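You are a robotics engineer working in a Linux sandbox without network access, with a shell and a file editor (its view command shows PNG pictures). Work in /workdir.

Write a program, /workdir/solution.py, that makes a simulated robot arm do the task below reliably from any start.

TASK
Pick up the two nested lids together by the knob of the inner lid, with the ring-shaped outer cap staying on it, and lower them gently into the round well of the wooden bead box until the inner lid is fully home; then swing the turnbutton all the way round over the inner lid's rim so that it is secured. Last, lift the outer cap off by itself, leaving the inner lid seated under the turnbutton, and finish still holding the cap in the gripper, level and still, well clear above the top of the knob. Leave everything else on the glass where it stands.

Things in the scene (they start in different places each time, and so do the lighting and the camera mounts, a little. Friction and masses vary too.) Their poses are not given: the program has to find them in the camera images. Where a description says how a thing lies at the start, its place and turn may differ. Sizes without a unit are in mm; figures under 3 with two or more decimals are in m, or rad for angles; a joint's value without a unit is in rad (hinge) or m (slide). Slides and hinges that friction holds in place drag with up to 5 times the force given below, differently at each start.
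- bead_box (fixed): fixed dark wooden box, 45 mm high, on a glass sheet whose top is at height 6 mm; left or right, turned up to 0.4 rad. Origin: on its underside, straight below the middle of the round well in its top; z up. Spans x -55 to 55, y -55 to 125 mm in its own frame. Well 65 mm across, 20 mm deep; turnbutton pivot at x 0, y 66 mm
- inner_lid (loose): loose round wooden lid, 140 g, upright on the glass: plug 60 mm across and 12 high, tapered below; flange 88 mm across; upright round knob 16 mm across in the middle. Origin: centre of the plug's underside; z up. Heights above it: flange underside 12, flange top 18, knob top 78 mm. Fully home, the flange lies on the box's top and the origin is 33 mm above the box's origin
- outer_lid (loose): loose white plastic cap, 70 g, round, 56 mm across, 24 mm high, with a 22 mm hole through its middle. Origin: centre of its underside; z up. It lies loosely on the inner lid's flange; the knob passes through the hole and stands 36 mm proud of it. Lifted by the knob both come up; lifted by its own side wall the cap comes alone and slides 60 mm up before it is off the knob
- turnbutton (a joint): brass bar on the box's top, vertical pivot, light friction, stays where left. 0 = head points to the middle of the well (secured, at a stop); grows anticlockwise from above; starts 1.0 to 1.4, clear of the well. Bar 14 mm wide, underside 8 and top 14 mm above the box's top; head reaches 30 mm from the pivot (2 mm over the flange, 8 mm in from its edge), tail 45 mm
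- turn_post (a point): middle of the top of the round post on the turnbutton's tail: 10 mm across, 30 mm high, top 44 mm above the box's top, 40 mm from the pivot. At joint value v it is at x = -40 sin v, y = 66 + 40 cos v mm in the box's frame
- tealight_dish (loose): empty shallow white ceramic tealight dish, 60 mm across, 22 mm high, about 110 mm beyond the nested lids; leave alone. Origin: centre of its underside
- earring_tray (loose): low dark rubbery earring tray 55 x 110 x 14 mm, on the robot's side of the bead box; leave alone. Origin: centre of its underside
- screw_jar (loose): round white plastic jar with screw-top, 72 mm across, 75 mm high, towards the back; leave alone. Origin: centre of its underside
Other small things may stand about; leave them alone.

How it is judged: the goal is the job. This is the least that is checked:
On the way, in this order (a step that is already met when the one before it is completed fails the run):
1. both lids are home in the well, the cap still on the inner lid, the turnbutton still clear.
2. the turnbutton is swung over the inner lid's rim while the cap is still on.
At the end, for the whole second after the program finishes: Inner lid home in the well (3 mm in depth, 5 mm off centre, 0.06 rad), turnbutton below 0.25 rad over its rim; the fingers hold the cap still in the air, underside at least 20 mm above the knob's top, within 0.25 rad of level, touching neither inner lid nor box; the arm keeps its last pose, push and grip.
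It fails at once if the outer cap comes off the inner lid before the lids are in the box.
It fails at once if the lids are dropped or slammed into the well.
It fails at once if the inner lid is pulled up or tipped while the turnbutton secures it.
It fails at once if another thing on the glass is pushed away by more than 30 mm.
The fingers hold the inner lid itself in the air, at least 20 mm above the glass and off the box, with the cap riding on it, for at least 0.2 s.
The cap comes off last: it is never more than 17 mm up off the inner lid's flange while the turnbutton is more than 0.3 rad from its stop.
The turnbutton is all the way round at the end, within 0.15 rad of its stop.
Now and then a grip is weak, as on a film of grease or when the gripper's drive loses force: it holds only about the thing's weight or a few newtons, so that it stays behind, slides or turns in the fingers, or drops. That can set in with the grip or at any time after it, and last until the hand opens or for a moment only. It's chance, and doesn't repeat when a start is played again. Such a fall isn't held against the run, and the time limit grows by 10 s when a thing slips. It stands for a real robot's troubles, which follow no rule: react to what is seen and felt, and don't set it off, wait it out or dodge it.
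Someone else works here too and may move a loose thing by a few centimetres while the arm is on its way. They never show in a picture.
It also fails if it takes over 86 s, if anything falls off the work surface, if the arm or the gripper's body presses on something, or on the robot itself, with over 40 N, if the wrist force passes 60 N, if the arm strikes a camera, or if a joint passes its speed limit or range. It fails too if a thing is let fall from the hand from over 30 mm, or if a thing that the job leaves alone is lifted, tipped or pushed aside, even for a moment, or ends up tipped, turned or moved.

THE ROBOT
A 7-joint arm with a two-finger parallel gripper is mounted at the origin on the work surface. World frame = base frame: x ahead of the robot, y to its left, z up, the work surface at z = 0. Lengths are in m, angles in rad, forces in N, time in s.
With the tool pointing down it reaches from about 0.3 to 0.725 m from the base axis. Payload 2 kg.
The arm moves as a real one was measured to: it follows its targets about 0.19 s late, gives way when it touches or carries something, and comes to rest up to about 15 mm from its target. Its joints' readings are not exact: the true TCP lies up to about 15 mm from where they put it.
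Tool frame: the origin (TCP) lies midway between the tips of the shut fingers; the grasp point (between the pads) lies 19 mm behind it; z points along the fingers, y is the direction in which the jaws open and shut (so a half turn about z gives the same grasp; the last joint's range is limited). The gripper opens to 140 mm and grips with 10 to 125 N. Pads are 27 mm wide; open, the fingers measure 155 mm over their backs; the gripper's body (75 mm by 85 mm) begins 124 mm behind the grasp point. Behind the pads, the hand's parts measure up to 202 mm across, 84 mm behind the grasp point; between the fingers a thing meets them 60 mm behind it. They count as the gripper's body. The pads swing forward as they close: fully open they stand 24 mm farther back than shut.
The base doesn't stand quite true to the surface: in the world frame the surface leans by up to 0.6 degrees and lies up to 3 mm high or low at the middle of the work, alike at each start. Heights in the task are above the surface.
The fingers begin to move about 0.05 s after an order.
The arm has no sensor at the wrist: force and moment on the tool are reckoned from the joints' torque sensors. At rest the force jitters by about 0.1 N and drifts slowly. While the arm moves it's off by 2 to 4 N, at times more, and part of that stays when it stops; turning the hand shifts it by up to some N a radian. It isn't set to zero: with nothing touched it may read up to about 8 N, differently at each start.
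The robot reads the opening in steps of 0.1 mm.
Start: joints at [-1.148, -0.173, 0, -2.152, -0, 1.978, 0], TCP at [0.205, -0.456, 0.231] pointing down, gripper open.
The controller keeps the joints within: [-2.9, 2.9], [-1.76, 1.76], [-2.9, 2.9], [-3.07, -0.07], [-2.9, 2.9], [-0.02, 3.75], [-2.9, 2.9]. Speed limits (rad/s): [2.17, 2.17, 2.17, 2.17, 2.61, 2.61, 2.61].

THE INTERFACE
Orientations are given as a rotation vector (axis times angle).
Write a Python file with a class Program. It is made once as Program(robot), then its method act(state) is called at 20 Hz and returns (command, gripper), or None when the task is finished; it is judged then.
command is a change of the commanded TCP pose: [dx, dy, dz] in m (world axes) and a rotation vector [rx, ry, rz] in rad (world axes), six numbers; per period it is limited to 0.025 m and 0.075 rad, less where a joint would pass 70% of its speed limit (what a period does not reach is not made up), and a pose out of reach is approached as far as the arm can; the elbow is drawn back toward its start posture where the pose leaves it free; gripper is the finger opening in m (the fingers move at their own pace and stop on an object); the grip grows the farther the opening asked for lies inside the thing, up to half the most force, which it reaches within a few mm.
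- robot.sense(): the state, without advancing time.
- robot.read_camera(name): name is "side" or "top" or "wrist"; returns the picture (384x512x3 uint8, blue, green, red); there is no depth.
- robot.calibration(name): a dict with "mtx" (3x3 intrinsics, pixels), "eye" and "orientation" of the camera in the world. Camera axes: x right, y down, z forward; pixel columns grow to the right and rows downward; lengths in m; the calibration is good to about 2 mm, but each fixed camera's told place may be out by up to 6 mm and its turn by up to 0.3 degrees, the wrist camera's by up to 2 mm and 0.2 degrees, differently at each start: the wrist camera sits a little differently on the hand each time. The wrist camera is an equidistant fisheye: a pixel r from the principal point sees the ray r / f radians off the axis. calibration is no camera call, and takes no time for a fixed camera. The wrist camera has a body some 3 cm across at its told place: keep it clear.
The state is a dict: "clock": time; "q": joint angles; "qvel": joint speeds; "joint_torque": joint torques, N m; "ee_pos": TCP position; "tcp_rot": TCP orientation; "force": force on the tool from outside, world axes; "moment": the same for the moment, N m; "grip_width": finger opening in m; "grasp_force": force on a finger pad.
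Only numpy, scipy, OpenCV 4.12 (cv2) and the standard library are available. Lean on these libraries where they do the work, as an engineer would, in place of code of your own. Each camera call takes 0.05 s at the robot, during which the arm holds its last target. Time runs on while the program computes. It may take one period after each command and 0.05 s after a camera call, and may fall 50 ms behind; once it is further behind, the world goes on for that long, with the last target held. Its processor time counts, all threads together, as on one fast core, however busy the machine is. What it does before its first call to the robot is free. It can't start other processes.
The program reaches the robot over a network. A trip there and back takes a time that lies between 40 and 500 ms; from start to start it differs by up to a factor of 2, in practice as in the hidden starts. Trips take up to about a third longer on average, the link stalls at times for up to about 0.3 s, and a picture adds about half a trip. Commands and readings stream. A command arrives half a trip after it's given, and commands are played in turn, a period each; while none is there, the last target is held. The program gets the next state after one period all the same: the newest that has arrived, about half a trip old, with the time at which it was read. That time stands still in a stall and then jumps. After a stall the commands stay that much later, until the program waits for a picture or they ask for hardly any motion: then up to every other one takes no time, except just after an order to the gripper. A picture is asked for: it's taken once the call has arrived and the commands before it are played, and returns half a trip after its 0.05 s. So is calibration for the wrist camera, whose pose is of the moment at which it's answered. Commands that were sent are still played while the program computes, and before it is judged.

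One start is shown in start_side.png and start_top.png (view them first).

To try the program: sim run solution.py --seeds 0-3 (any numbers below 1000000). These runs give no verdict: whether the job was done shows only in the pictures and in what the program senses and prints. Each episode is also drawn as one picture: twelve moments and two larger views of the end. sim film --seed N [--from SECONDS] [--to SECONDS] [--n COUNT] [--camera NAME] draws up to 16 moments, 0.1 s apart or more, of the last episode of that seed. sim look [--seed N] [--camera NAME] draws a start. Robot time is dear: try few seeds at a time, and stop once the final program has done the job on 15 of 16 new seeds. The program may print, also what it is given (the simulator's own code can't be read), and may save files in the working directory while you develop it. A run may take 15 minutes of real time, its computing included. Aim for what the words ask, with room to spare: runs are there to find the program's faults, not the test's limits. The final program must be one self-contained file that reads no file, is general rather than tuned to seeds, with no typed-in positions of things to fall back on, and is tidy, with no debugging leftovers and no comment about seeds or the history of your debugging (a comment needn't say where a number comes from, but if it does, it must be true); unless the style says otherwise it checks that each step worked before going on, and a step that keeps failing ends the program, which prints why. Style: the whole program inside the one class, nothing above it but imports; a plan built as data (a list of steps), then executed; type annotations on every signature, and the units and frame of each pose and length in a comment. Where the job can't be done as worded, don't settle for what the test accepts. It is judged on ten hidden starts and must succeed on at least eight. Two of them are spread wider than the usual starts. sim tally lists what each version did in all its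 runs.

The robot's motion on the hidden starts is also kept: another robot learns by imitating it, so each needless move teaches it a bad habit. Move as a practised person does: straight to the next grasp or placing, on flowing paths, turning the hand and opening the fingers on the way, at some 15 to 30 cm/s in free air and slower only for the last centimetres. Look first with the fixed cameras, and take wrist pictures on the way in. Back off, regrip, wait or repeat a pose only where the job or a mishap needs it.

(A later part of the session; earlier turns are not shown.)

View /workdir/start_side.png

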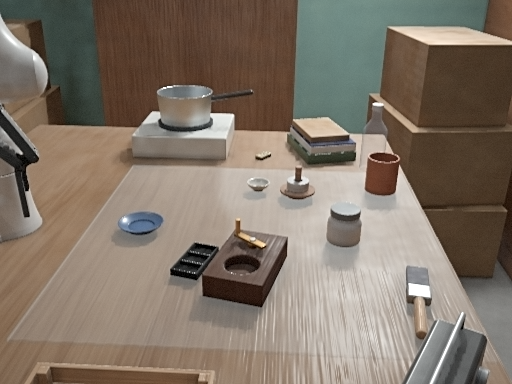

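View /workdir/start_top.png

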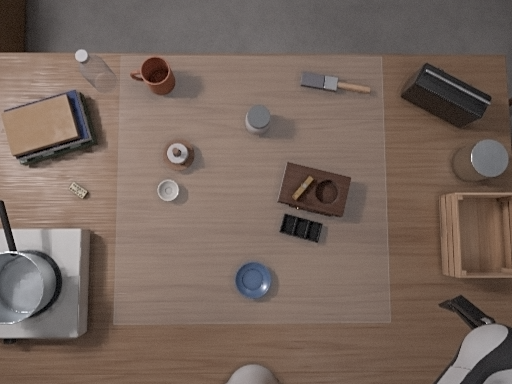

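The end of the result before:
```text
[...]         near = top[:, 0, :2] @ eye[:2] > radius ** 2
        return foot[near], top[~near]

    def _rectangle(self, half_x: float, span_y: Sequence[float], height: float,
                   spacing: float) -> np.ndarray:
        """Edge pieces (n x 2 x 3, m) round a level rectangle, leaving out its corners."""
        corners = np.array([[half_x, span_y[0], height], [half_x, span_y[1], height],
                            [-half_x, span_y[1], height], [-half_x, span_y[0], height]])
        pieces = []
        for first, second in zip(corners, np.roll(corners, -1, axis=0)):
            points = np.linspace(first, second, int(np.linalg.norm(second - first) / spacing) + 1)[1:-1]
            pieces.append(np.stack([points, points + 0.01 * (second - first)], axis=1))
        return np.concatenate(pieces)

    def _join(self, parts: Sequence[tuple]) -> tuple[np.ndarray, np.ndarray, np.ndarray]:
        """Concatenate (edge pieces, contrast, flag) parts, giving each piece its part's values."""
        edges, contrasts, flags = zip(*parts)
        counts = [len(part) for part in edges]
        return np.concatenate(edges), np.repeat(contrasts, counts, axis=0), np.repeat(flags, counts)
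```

```bash
cd /workdir; PYTHONPATH=dev python3 - <<'E'
from ed import *
e=Ed('solution.py');rep=e.rep;between=e.between
rep("(score > 0.5 * score.max())","(score > 0.3 * score.max())")
rep("[:3]]:\n                origin = np.r_[points[tuple(cell)][:2], height]","[:3 if view.fisheye else 10]]:\n                origin = np.r_[points[tuple(cell)][:2], height]         # m, world")
rep("""            gap = offsets[peak] + np.clip(0.25 * (right - left) / np.maximum(2 * top - left - right, 1e-6), -0.5, 0.5)
""","""            between = 0.25 * (right - left) / np.maximum(2 * top - left - right, 1e-6)
            gap = offsets[peak] + np.clip(between, -0.5, 0.5)           # pixels, to the edge found
""")
rep("""            moved = [self._project""","""            # Robust least squares on the gaps, in units of `spread`.
            moved = [self._project""")
rep("""        cells = 0.003 * np.arange(-15, 16)
""","""        cells = 0.003 * np.arange(-15, 16)      # m, world offsets
""")
rep("""        cells = 0.003 * np.arange(-50, 51)
""","""        cells = 0.003 * np.arange(-50, 51)      # m, world offsets; x and y below are in the box frame
""")
rep("""        spine = np.linspace([0.0, -0.025, self.BAR_TOP], [0.0, 0.04, self.BAR_TOP], 20)
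""","""        spine = np.linspace([0.0, -0.025, self.BAR_TOP], [0.0, 0.04, self.BAR_TOP], 20)   # m, bar frame
""")
rep("""        post = self._post(angle)
""","""        post = self._post(angle)            # m, world, as are the points below
""")
rep('''    def _check_turnbutton(self) -> Motion:
''','''    def _check_turnbutton(self) -> Motion:
        """Go by the picture just taken: the turnbutton must be at its stop."""
''')
rep("""            height = max(hover[2], self.position[2])
""","""            height = max(hover[2], self.position[2])                     # m, world
""")
rep("self.CAP_GRIP_Z + 0.008)\n","self.CAP_GRIP_Z + 0.008)   # m, world\n")
rep("self.CAP_Z[0] + self.CAP_CLEARANCE\n","self.CAP_Z[0] + self.CAP_CLEARANCE                       # m, world\n")
rep("""        half, tip = width / 2,""",'''        """Mark the fingers, `width` m apart, as hidden."""
        half, tip = width / 2,''')
rep("""    def _hold(self, periods: int, correct: bool = True) -> Motion:
""",'''    def _hold(self, periods: int, correct: bool = True) -> Motion:
        """Keep asking for the same pose."""
''')
e.save()
import ast
t=ast.parse(e.s)
print([type(n).__name__ for n in t.body][-3:],max(map(len,e.s.splitlines())),len(e.s.splitlines()))
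for n in ast.walk(t):
    if isinstance(n,ast.Lambda): print('lambda')
    if isinstance(n,ast.FunctionDef) and (n.returns is None or any(a.annotation is None for a in n.args.args if a.arg!='self')): print(n.name)
import re
for w in set(re.findall(r'\b[A-Z][A-Z_]{2,}\b|\b_[a-z_]+',e.s)):
    if len(re.findall(r'\b'+w+r'\b',e.s))<2: print('once',w)
E
sim run solution.py --seeds 100-107 | grep -v -e drawn -e printed
```

```text
['ImportFrom', 'ImportFrom', 'ClassDef'] 110 911
once INTER_LINEAR
once __init__
seed 100: ran (17.65 s, 0.17 s of it while the program computed)
  peaks (forces smoothed over 0.04 s; joint_speed as a share of its limit): {'wrist_N': 5.52, 'joint_speed': 0.32}
    Done: lid seated and secured, cap held above the knob.
seed 101: ran (18.62 s, 0.23 s of it while the program computed)
  peaks (forces smoothed over 0.04 s; joint_speed as a share of its limit): {'wrist_N': 5.16, 'joint_speed': 0.32}
    Done: lid seated and secured, cap held above the knob.
seed 102: ran (17.15 s, 0.19 s of it while the program computed)
  peaks (forces smoothed over 0.04 s; joint_speed as a share of its limit): {'wrist_N': 6.36, 'joint_speed': 0.39}
    Done: lid seated and secured, cap held above the knob.
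seed 103: ran (18.35 s, 0.22 s of it while the program computed)
  peaks (forces smoothed over 0.04 s; joint_speed as a share of its limit): {'wrist_N': 5.76, 'joint_speed': 0.31}
    Done: lid seated and secured, cap held above the knob.
seed 104: ran (17.39 s, 0.23 s of it while the program computed)
  peaks (forces smoothed over 0.04 s; joint_speed as a share of its limit): {'wrist_N': 6.65, 'joint_speed': 0.32}
    Done: lid seated and secured, cap held above the knob.
seed 105: ran (17.82 s, 0.23 s of it while the program computed)
  peaks (forces smoothed over 0.04 s; joint_speed as a share of its limit): {'wrist_N': 5.5, 'joint_speed': 0.25}
    Done: lid seated and secured, cap held above the knob.
seed 106: ran (18.82 s, 0.37 s of it while the program computed)
  peaks (forces smoothed over 0.04 s; joint_speed as a share of its limit): {'wrist_N': 6.94, 'joint_speed': 0.33}
    Done: lid seated and secured, cap held above the knob.
seed 107: ran (17.07 s, 0.2 s of it while the program computed)
  peaks (forces smoothed over 0.04 s; joint_speed as a share of its limit): {'wrist_N': 6.58, 'joint_speed': 0.32}
    Done: lid seated and secured, cap held above the knob.
8 run
```

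```bash
cd /workdir; sim run solution.py --seeds 108-115 | grep -v -e drawn -e printed; cat > dev/ends.py <<'E'
from common import *
import sys
ims=[]
for s in range(int(sys.argv[1]),int(sys.argv[2])+1):
    im=cv2.imread(sorted(glob.glob('../pics/film_*_%d.png'%s))[-1])
    a=cv2.resize(im[20:200,30:270],(320,240));b=cv2.resize(im[470:650,930:1170],(320,240));c=im[770:1010,200:420].copy();cv2.putText(c,str(s),(3,16),0,.6,(0,255,255),2)
    ims.append(np.hstack([a,b,c]))
cv2.imwrite('../pics/a.png',grid(ims,2))
E
cd dev; python3 ends.py 100 115
```

View /workdir/pics/a.png

```text
seed 108: ran (22.16 s, 0.23 s of it while the program computed)
  peaks (forces smoothed over 0.04 s; joint_speed as a share of its limit): {'wrist_N': 6.21, 'joint_speed': 0.29}
    4.9 s, carry: it slipped out of the fingers
    Done: lid seated and secured, cap held above the knob.
seed 109: ran (18.12 s, 0.22 s of it while the program computed)
  peaks (forces smoothed over 0.04 s; joint_speed as a share of its limit): {'wrist_N': 6.21, 'joint_speed': 0.34}
    Done: lid seated and secured, cap held above the knob.
seed 110: ran (17.73 s, 0.23 s of it while the program computed)
  peaks (forces smoothed over 0.04 s; joint_speed as a share of its limit): {'wrist_N': 5.76, 'joint_speed': 0.31}
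    Done: lid seated and secured, cap held above the knob.
seed 111: ran (19.8 s, 0.24 s of it while the program computed)
  peaks (forces smoothed over 0.04 s; joint_speed as a share of its limit): {'wrist_N': 6.72, 'joint_speed': 0.32}
    14.4 s, lift cap: it slipped out of the fingers
    Done: lid seated and secured, cap held above the knob.
seed 112: ran (17.01 s, 0.23 s of it while the program computed)
  peaks (forces smoothed over 0.04 s; joint_speed as a share of its limit): {'wrist_N': 5.78, 'joint_speed': 0.34}
    Done: lid seated and secured, cap held above the knob.
seed 113: ran (17.14 s, 0.21 s of it while the program computed)
  peaks (forces smoothed over 0.04 s; joint_speed as a share of its limit): {'wrist_N': 7.03, 'joint_speed': 0.28}
    Done: lid seated and secured, cap held above the knob.
seed 114: ran (23.76 s, 0.17 s of it while the program computed)
  peaks (forces smoothed over 0.04 s; joint_speed as a share of its limit): {'wrist_N': 5.76, 'joint_speed': 0.35}
    16.5 s, lift cap: the cap is held badly: slid 1 mm, tilted 0.03 rad, gripped with 10 N
    Done: lid seated and secured, cap held above the knob.
seed 115: ran (18.24 s, 0.22 s of it while the program computed)
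  peaks (forces smoothed over 0.04 s; joint_speed as a share of its limit): {'wrist_N': 5.76, 'joint_speed': 0.33}
    Done: lid seated and secured, cap held above the knob.
8 run
```

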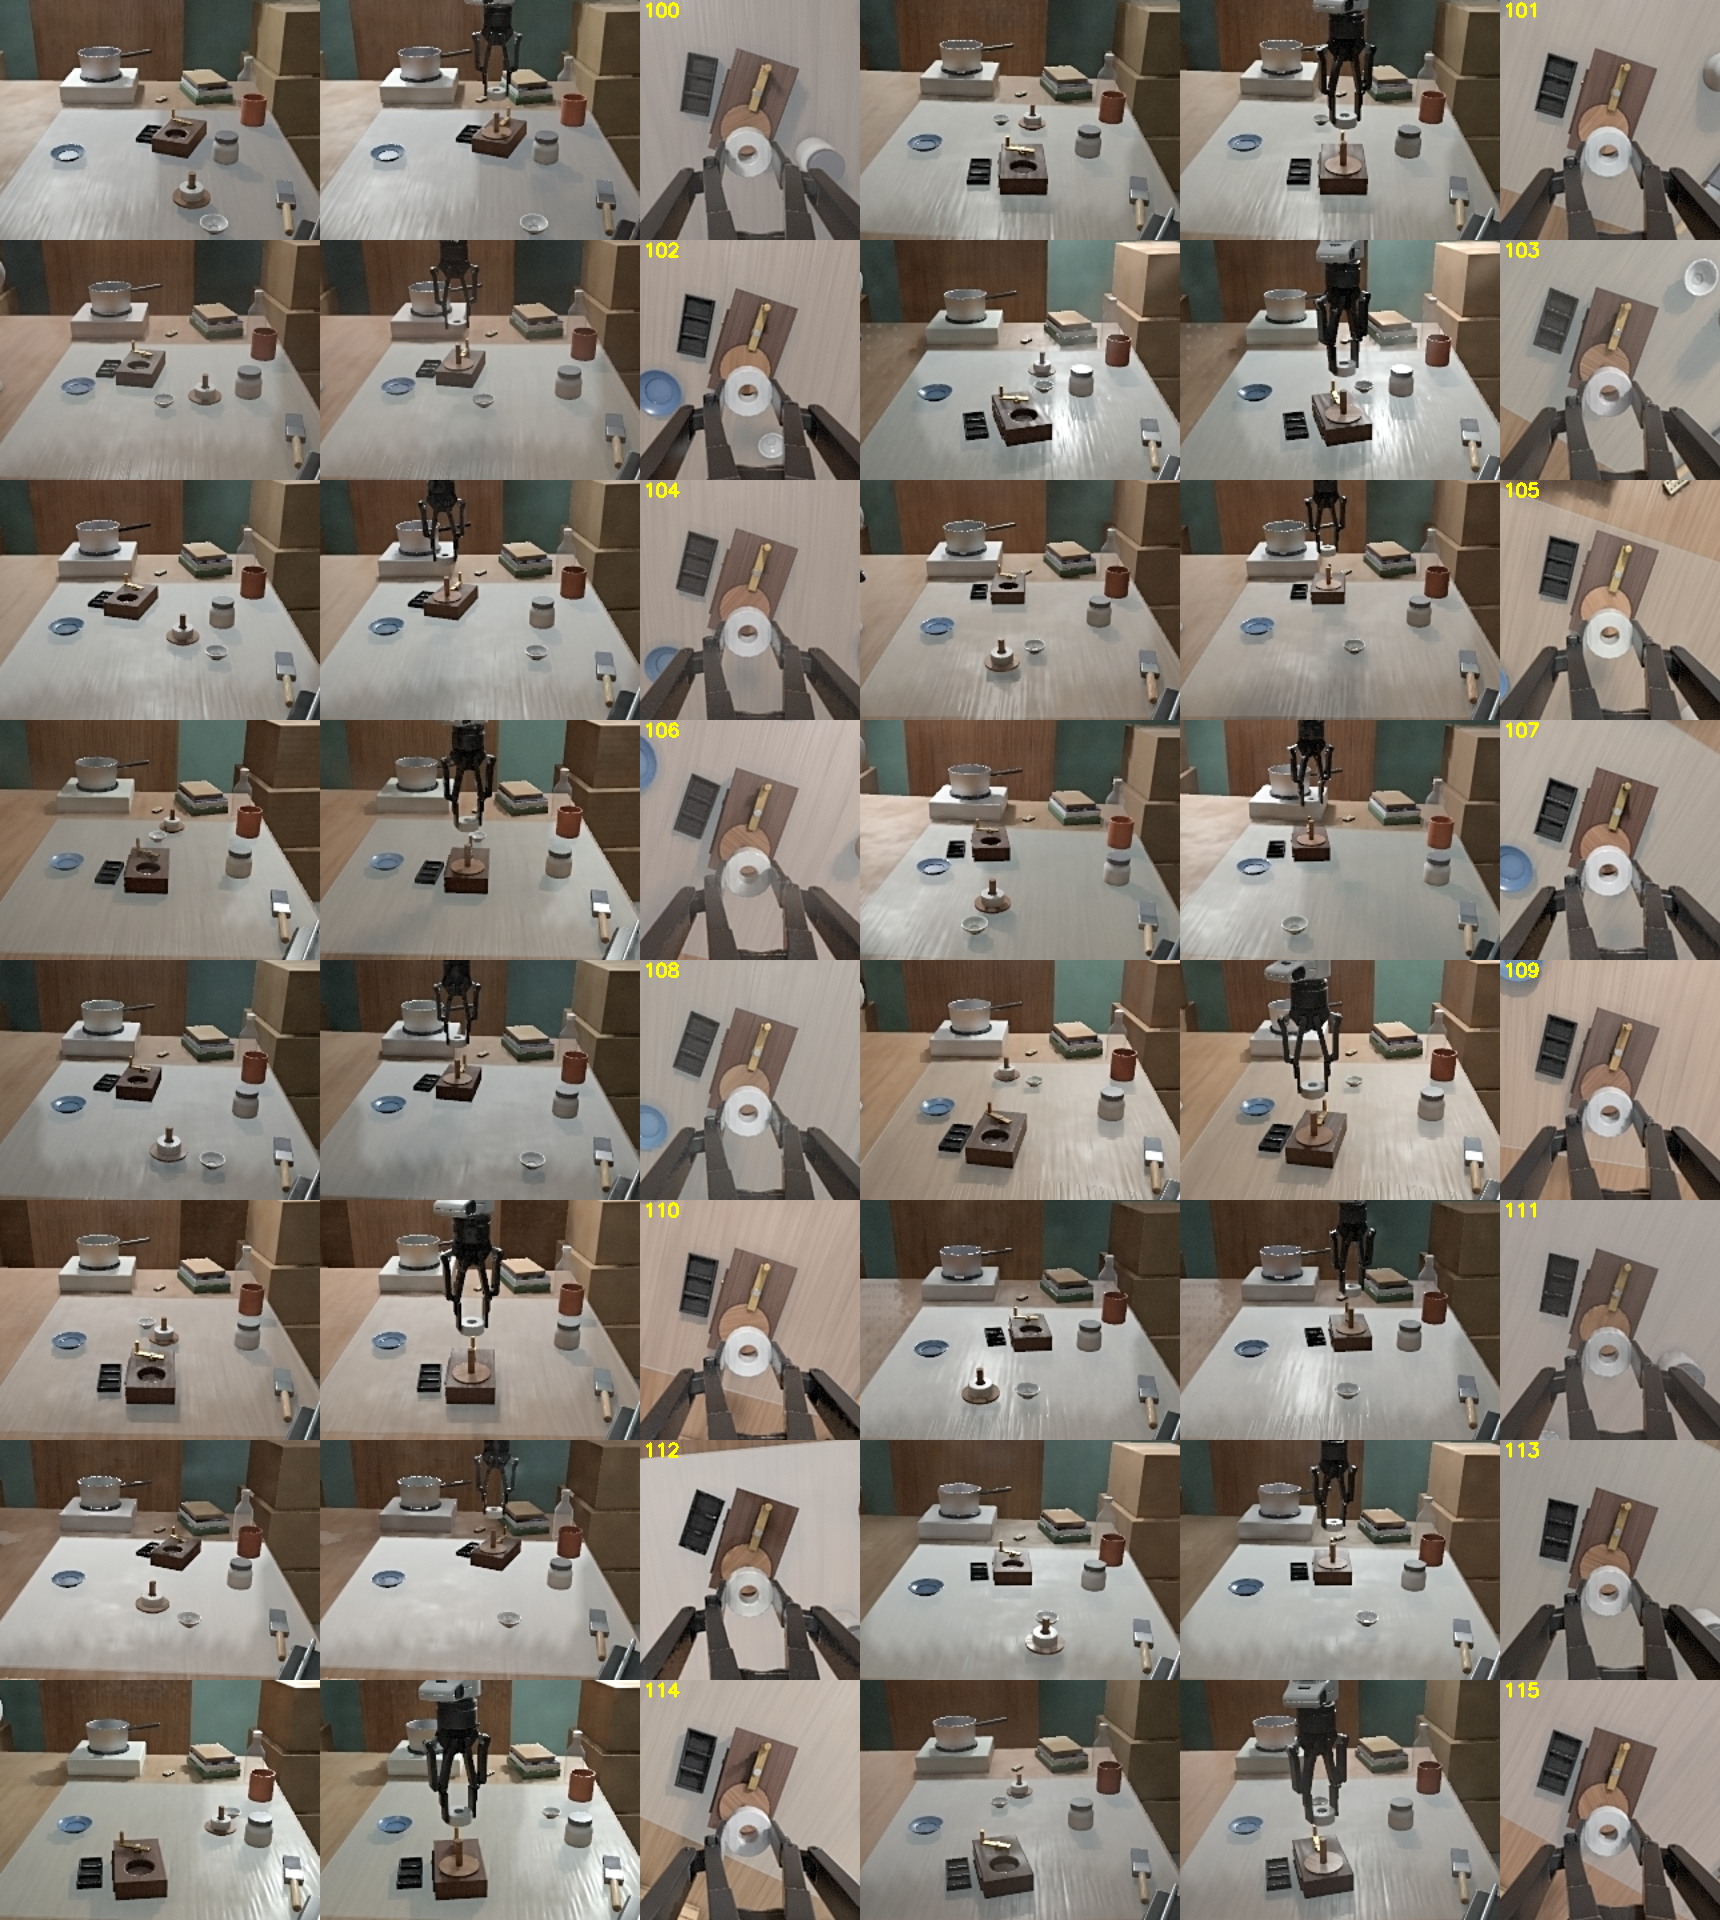

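```bash
cd /workdir; a=$(sim film --seed 114 --from 14.3 --to 22.5 --n 16 --camera wrist); echo $a; cp ${a##* } pics/f1.png; a=$(sim film --seed 108 --from 3.8 --to 13 --n 16 --camera side); echo $a; cp ${a##* } pics/f2.png; sim tally | tail -20
```

View /workdir/pics/f1.png

View /workdir/pics/f2.png

```text
picture: /workdir/pics/part_0_114.png
picture: /workdir/pics/part_1_108.png
versions 1-4: 28 runs
version 5, dev/logged.py: 6 runs, on seeds 2-7; peak wrist force 8 N, highest fall 53 mm, largest shift of a thing to be left alone 0 mm
version 6, dev/logged.py: 6 runs, on seeds 8-13; peak wrist force 7 N, highest fall 4 mm, largest shift of a thing to be left alone 0 mm
version 7, dev/logged.py: 8 runs, on seeds 14-21; peak wrist force 7 N, highest fall 2 mm, largest shift of a thing to be left alone 0 mm
version 8, dev/logged.py: 1 runs, on seeds 21; peak wrist force 6 N, highest fall 11 mm, largest shift of a thing to be left alone 0 mm
version 9, dev/logged.py: 1 runs, on seeds 19; peak wrist force 6 N, highest fall 76 mm, largest shift of a thing to be left alone 35 mm
version 10, dev/logged.py: 1 runs, on seeds 17; peak wrist force 6 N, highest fall 49 mm, largest shift of a thing to be left alone 0 mm
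version 11, dev/logged.py: 1 runs, on seeds 20; peak wrist force 7 N, highest fall 22 mm, largest shift of a thing to be left alone 0 mm
version 12, dev/logged.py: 1 runs, on seeds 21; peak wrist force 6 N, highest fall 30 mm, largest shift of a thing to be left alone 0 mm
version 13, dev/logged.py: 3 runs, on seeds 22-24; peak wrist force 6 N, highest fall 1 mm, largest shift of a thing to be left alone 0 mm
version 14, dev/logged.py: 1 runs, on seeds 20; peak wrist force 7 N, highest fall 17 mm, largest shift of a thing to be left alone 0 mm
version 15, dev/logged.py: 3 runs, on seeds 25-27; peak wrist force 7 N, highest fall 71 mm, largest shift of a thing to be left alone 0 mm
version 16, solution.py as it stands: 16 runs, on seeds 100-115; peak wrist force 7 N, highest fall 2 mm, largest shift of a thing to be left alone 0 mm
```

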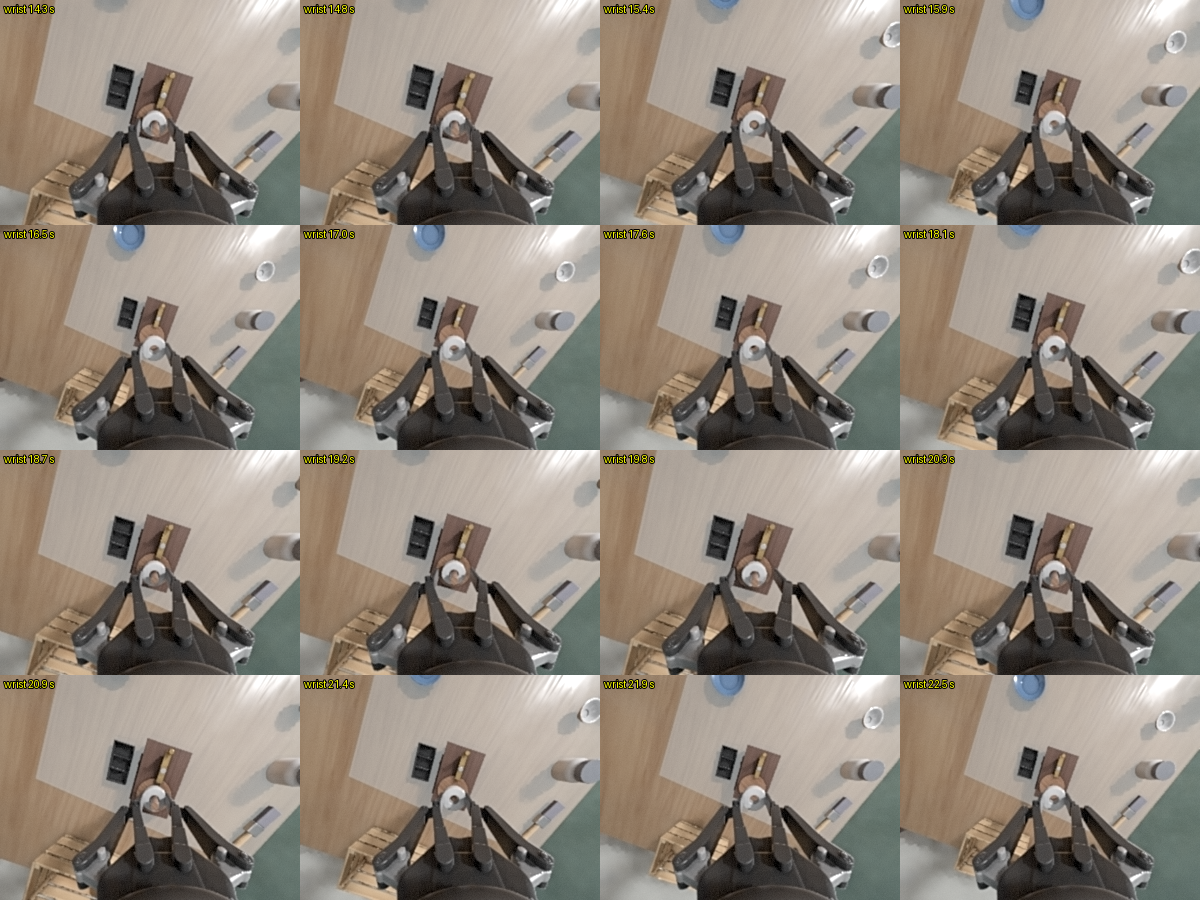

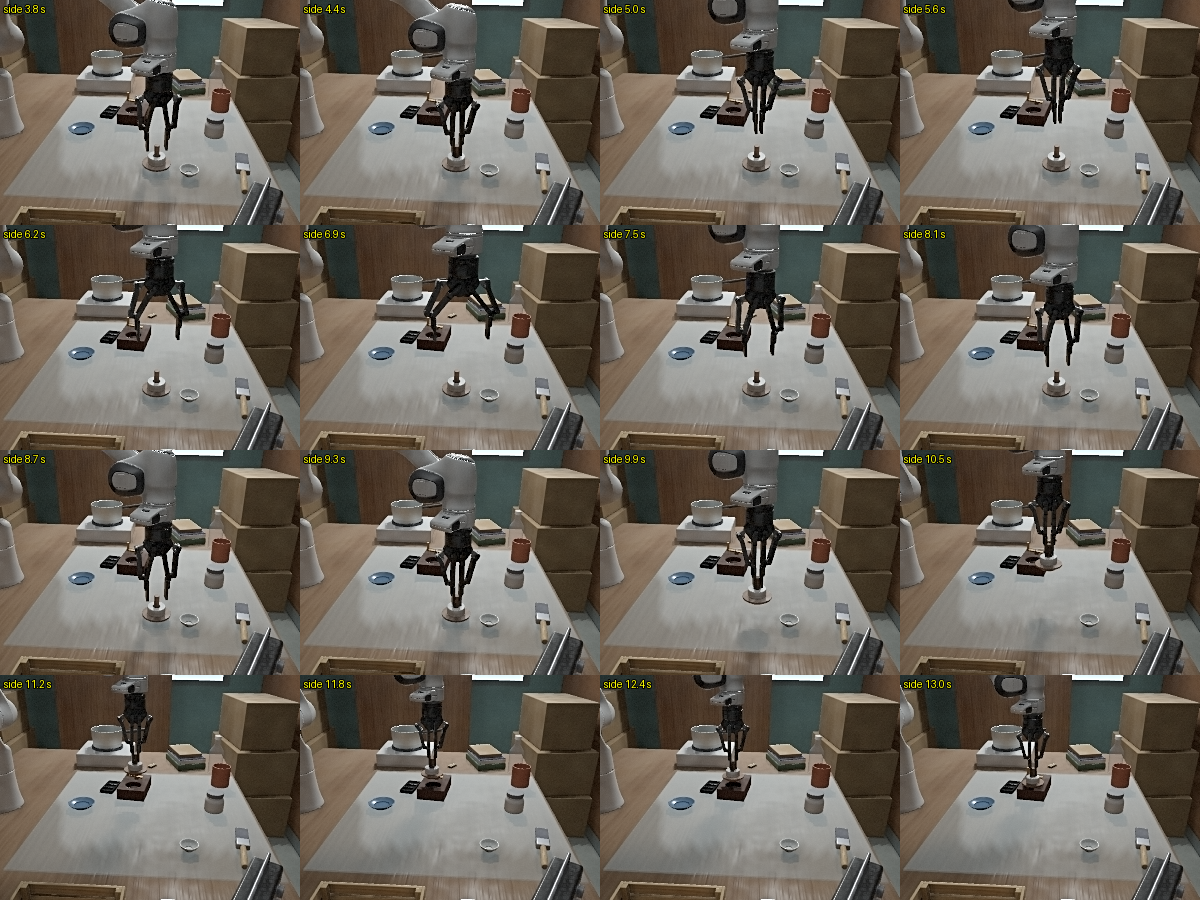

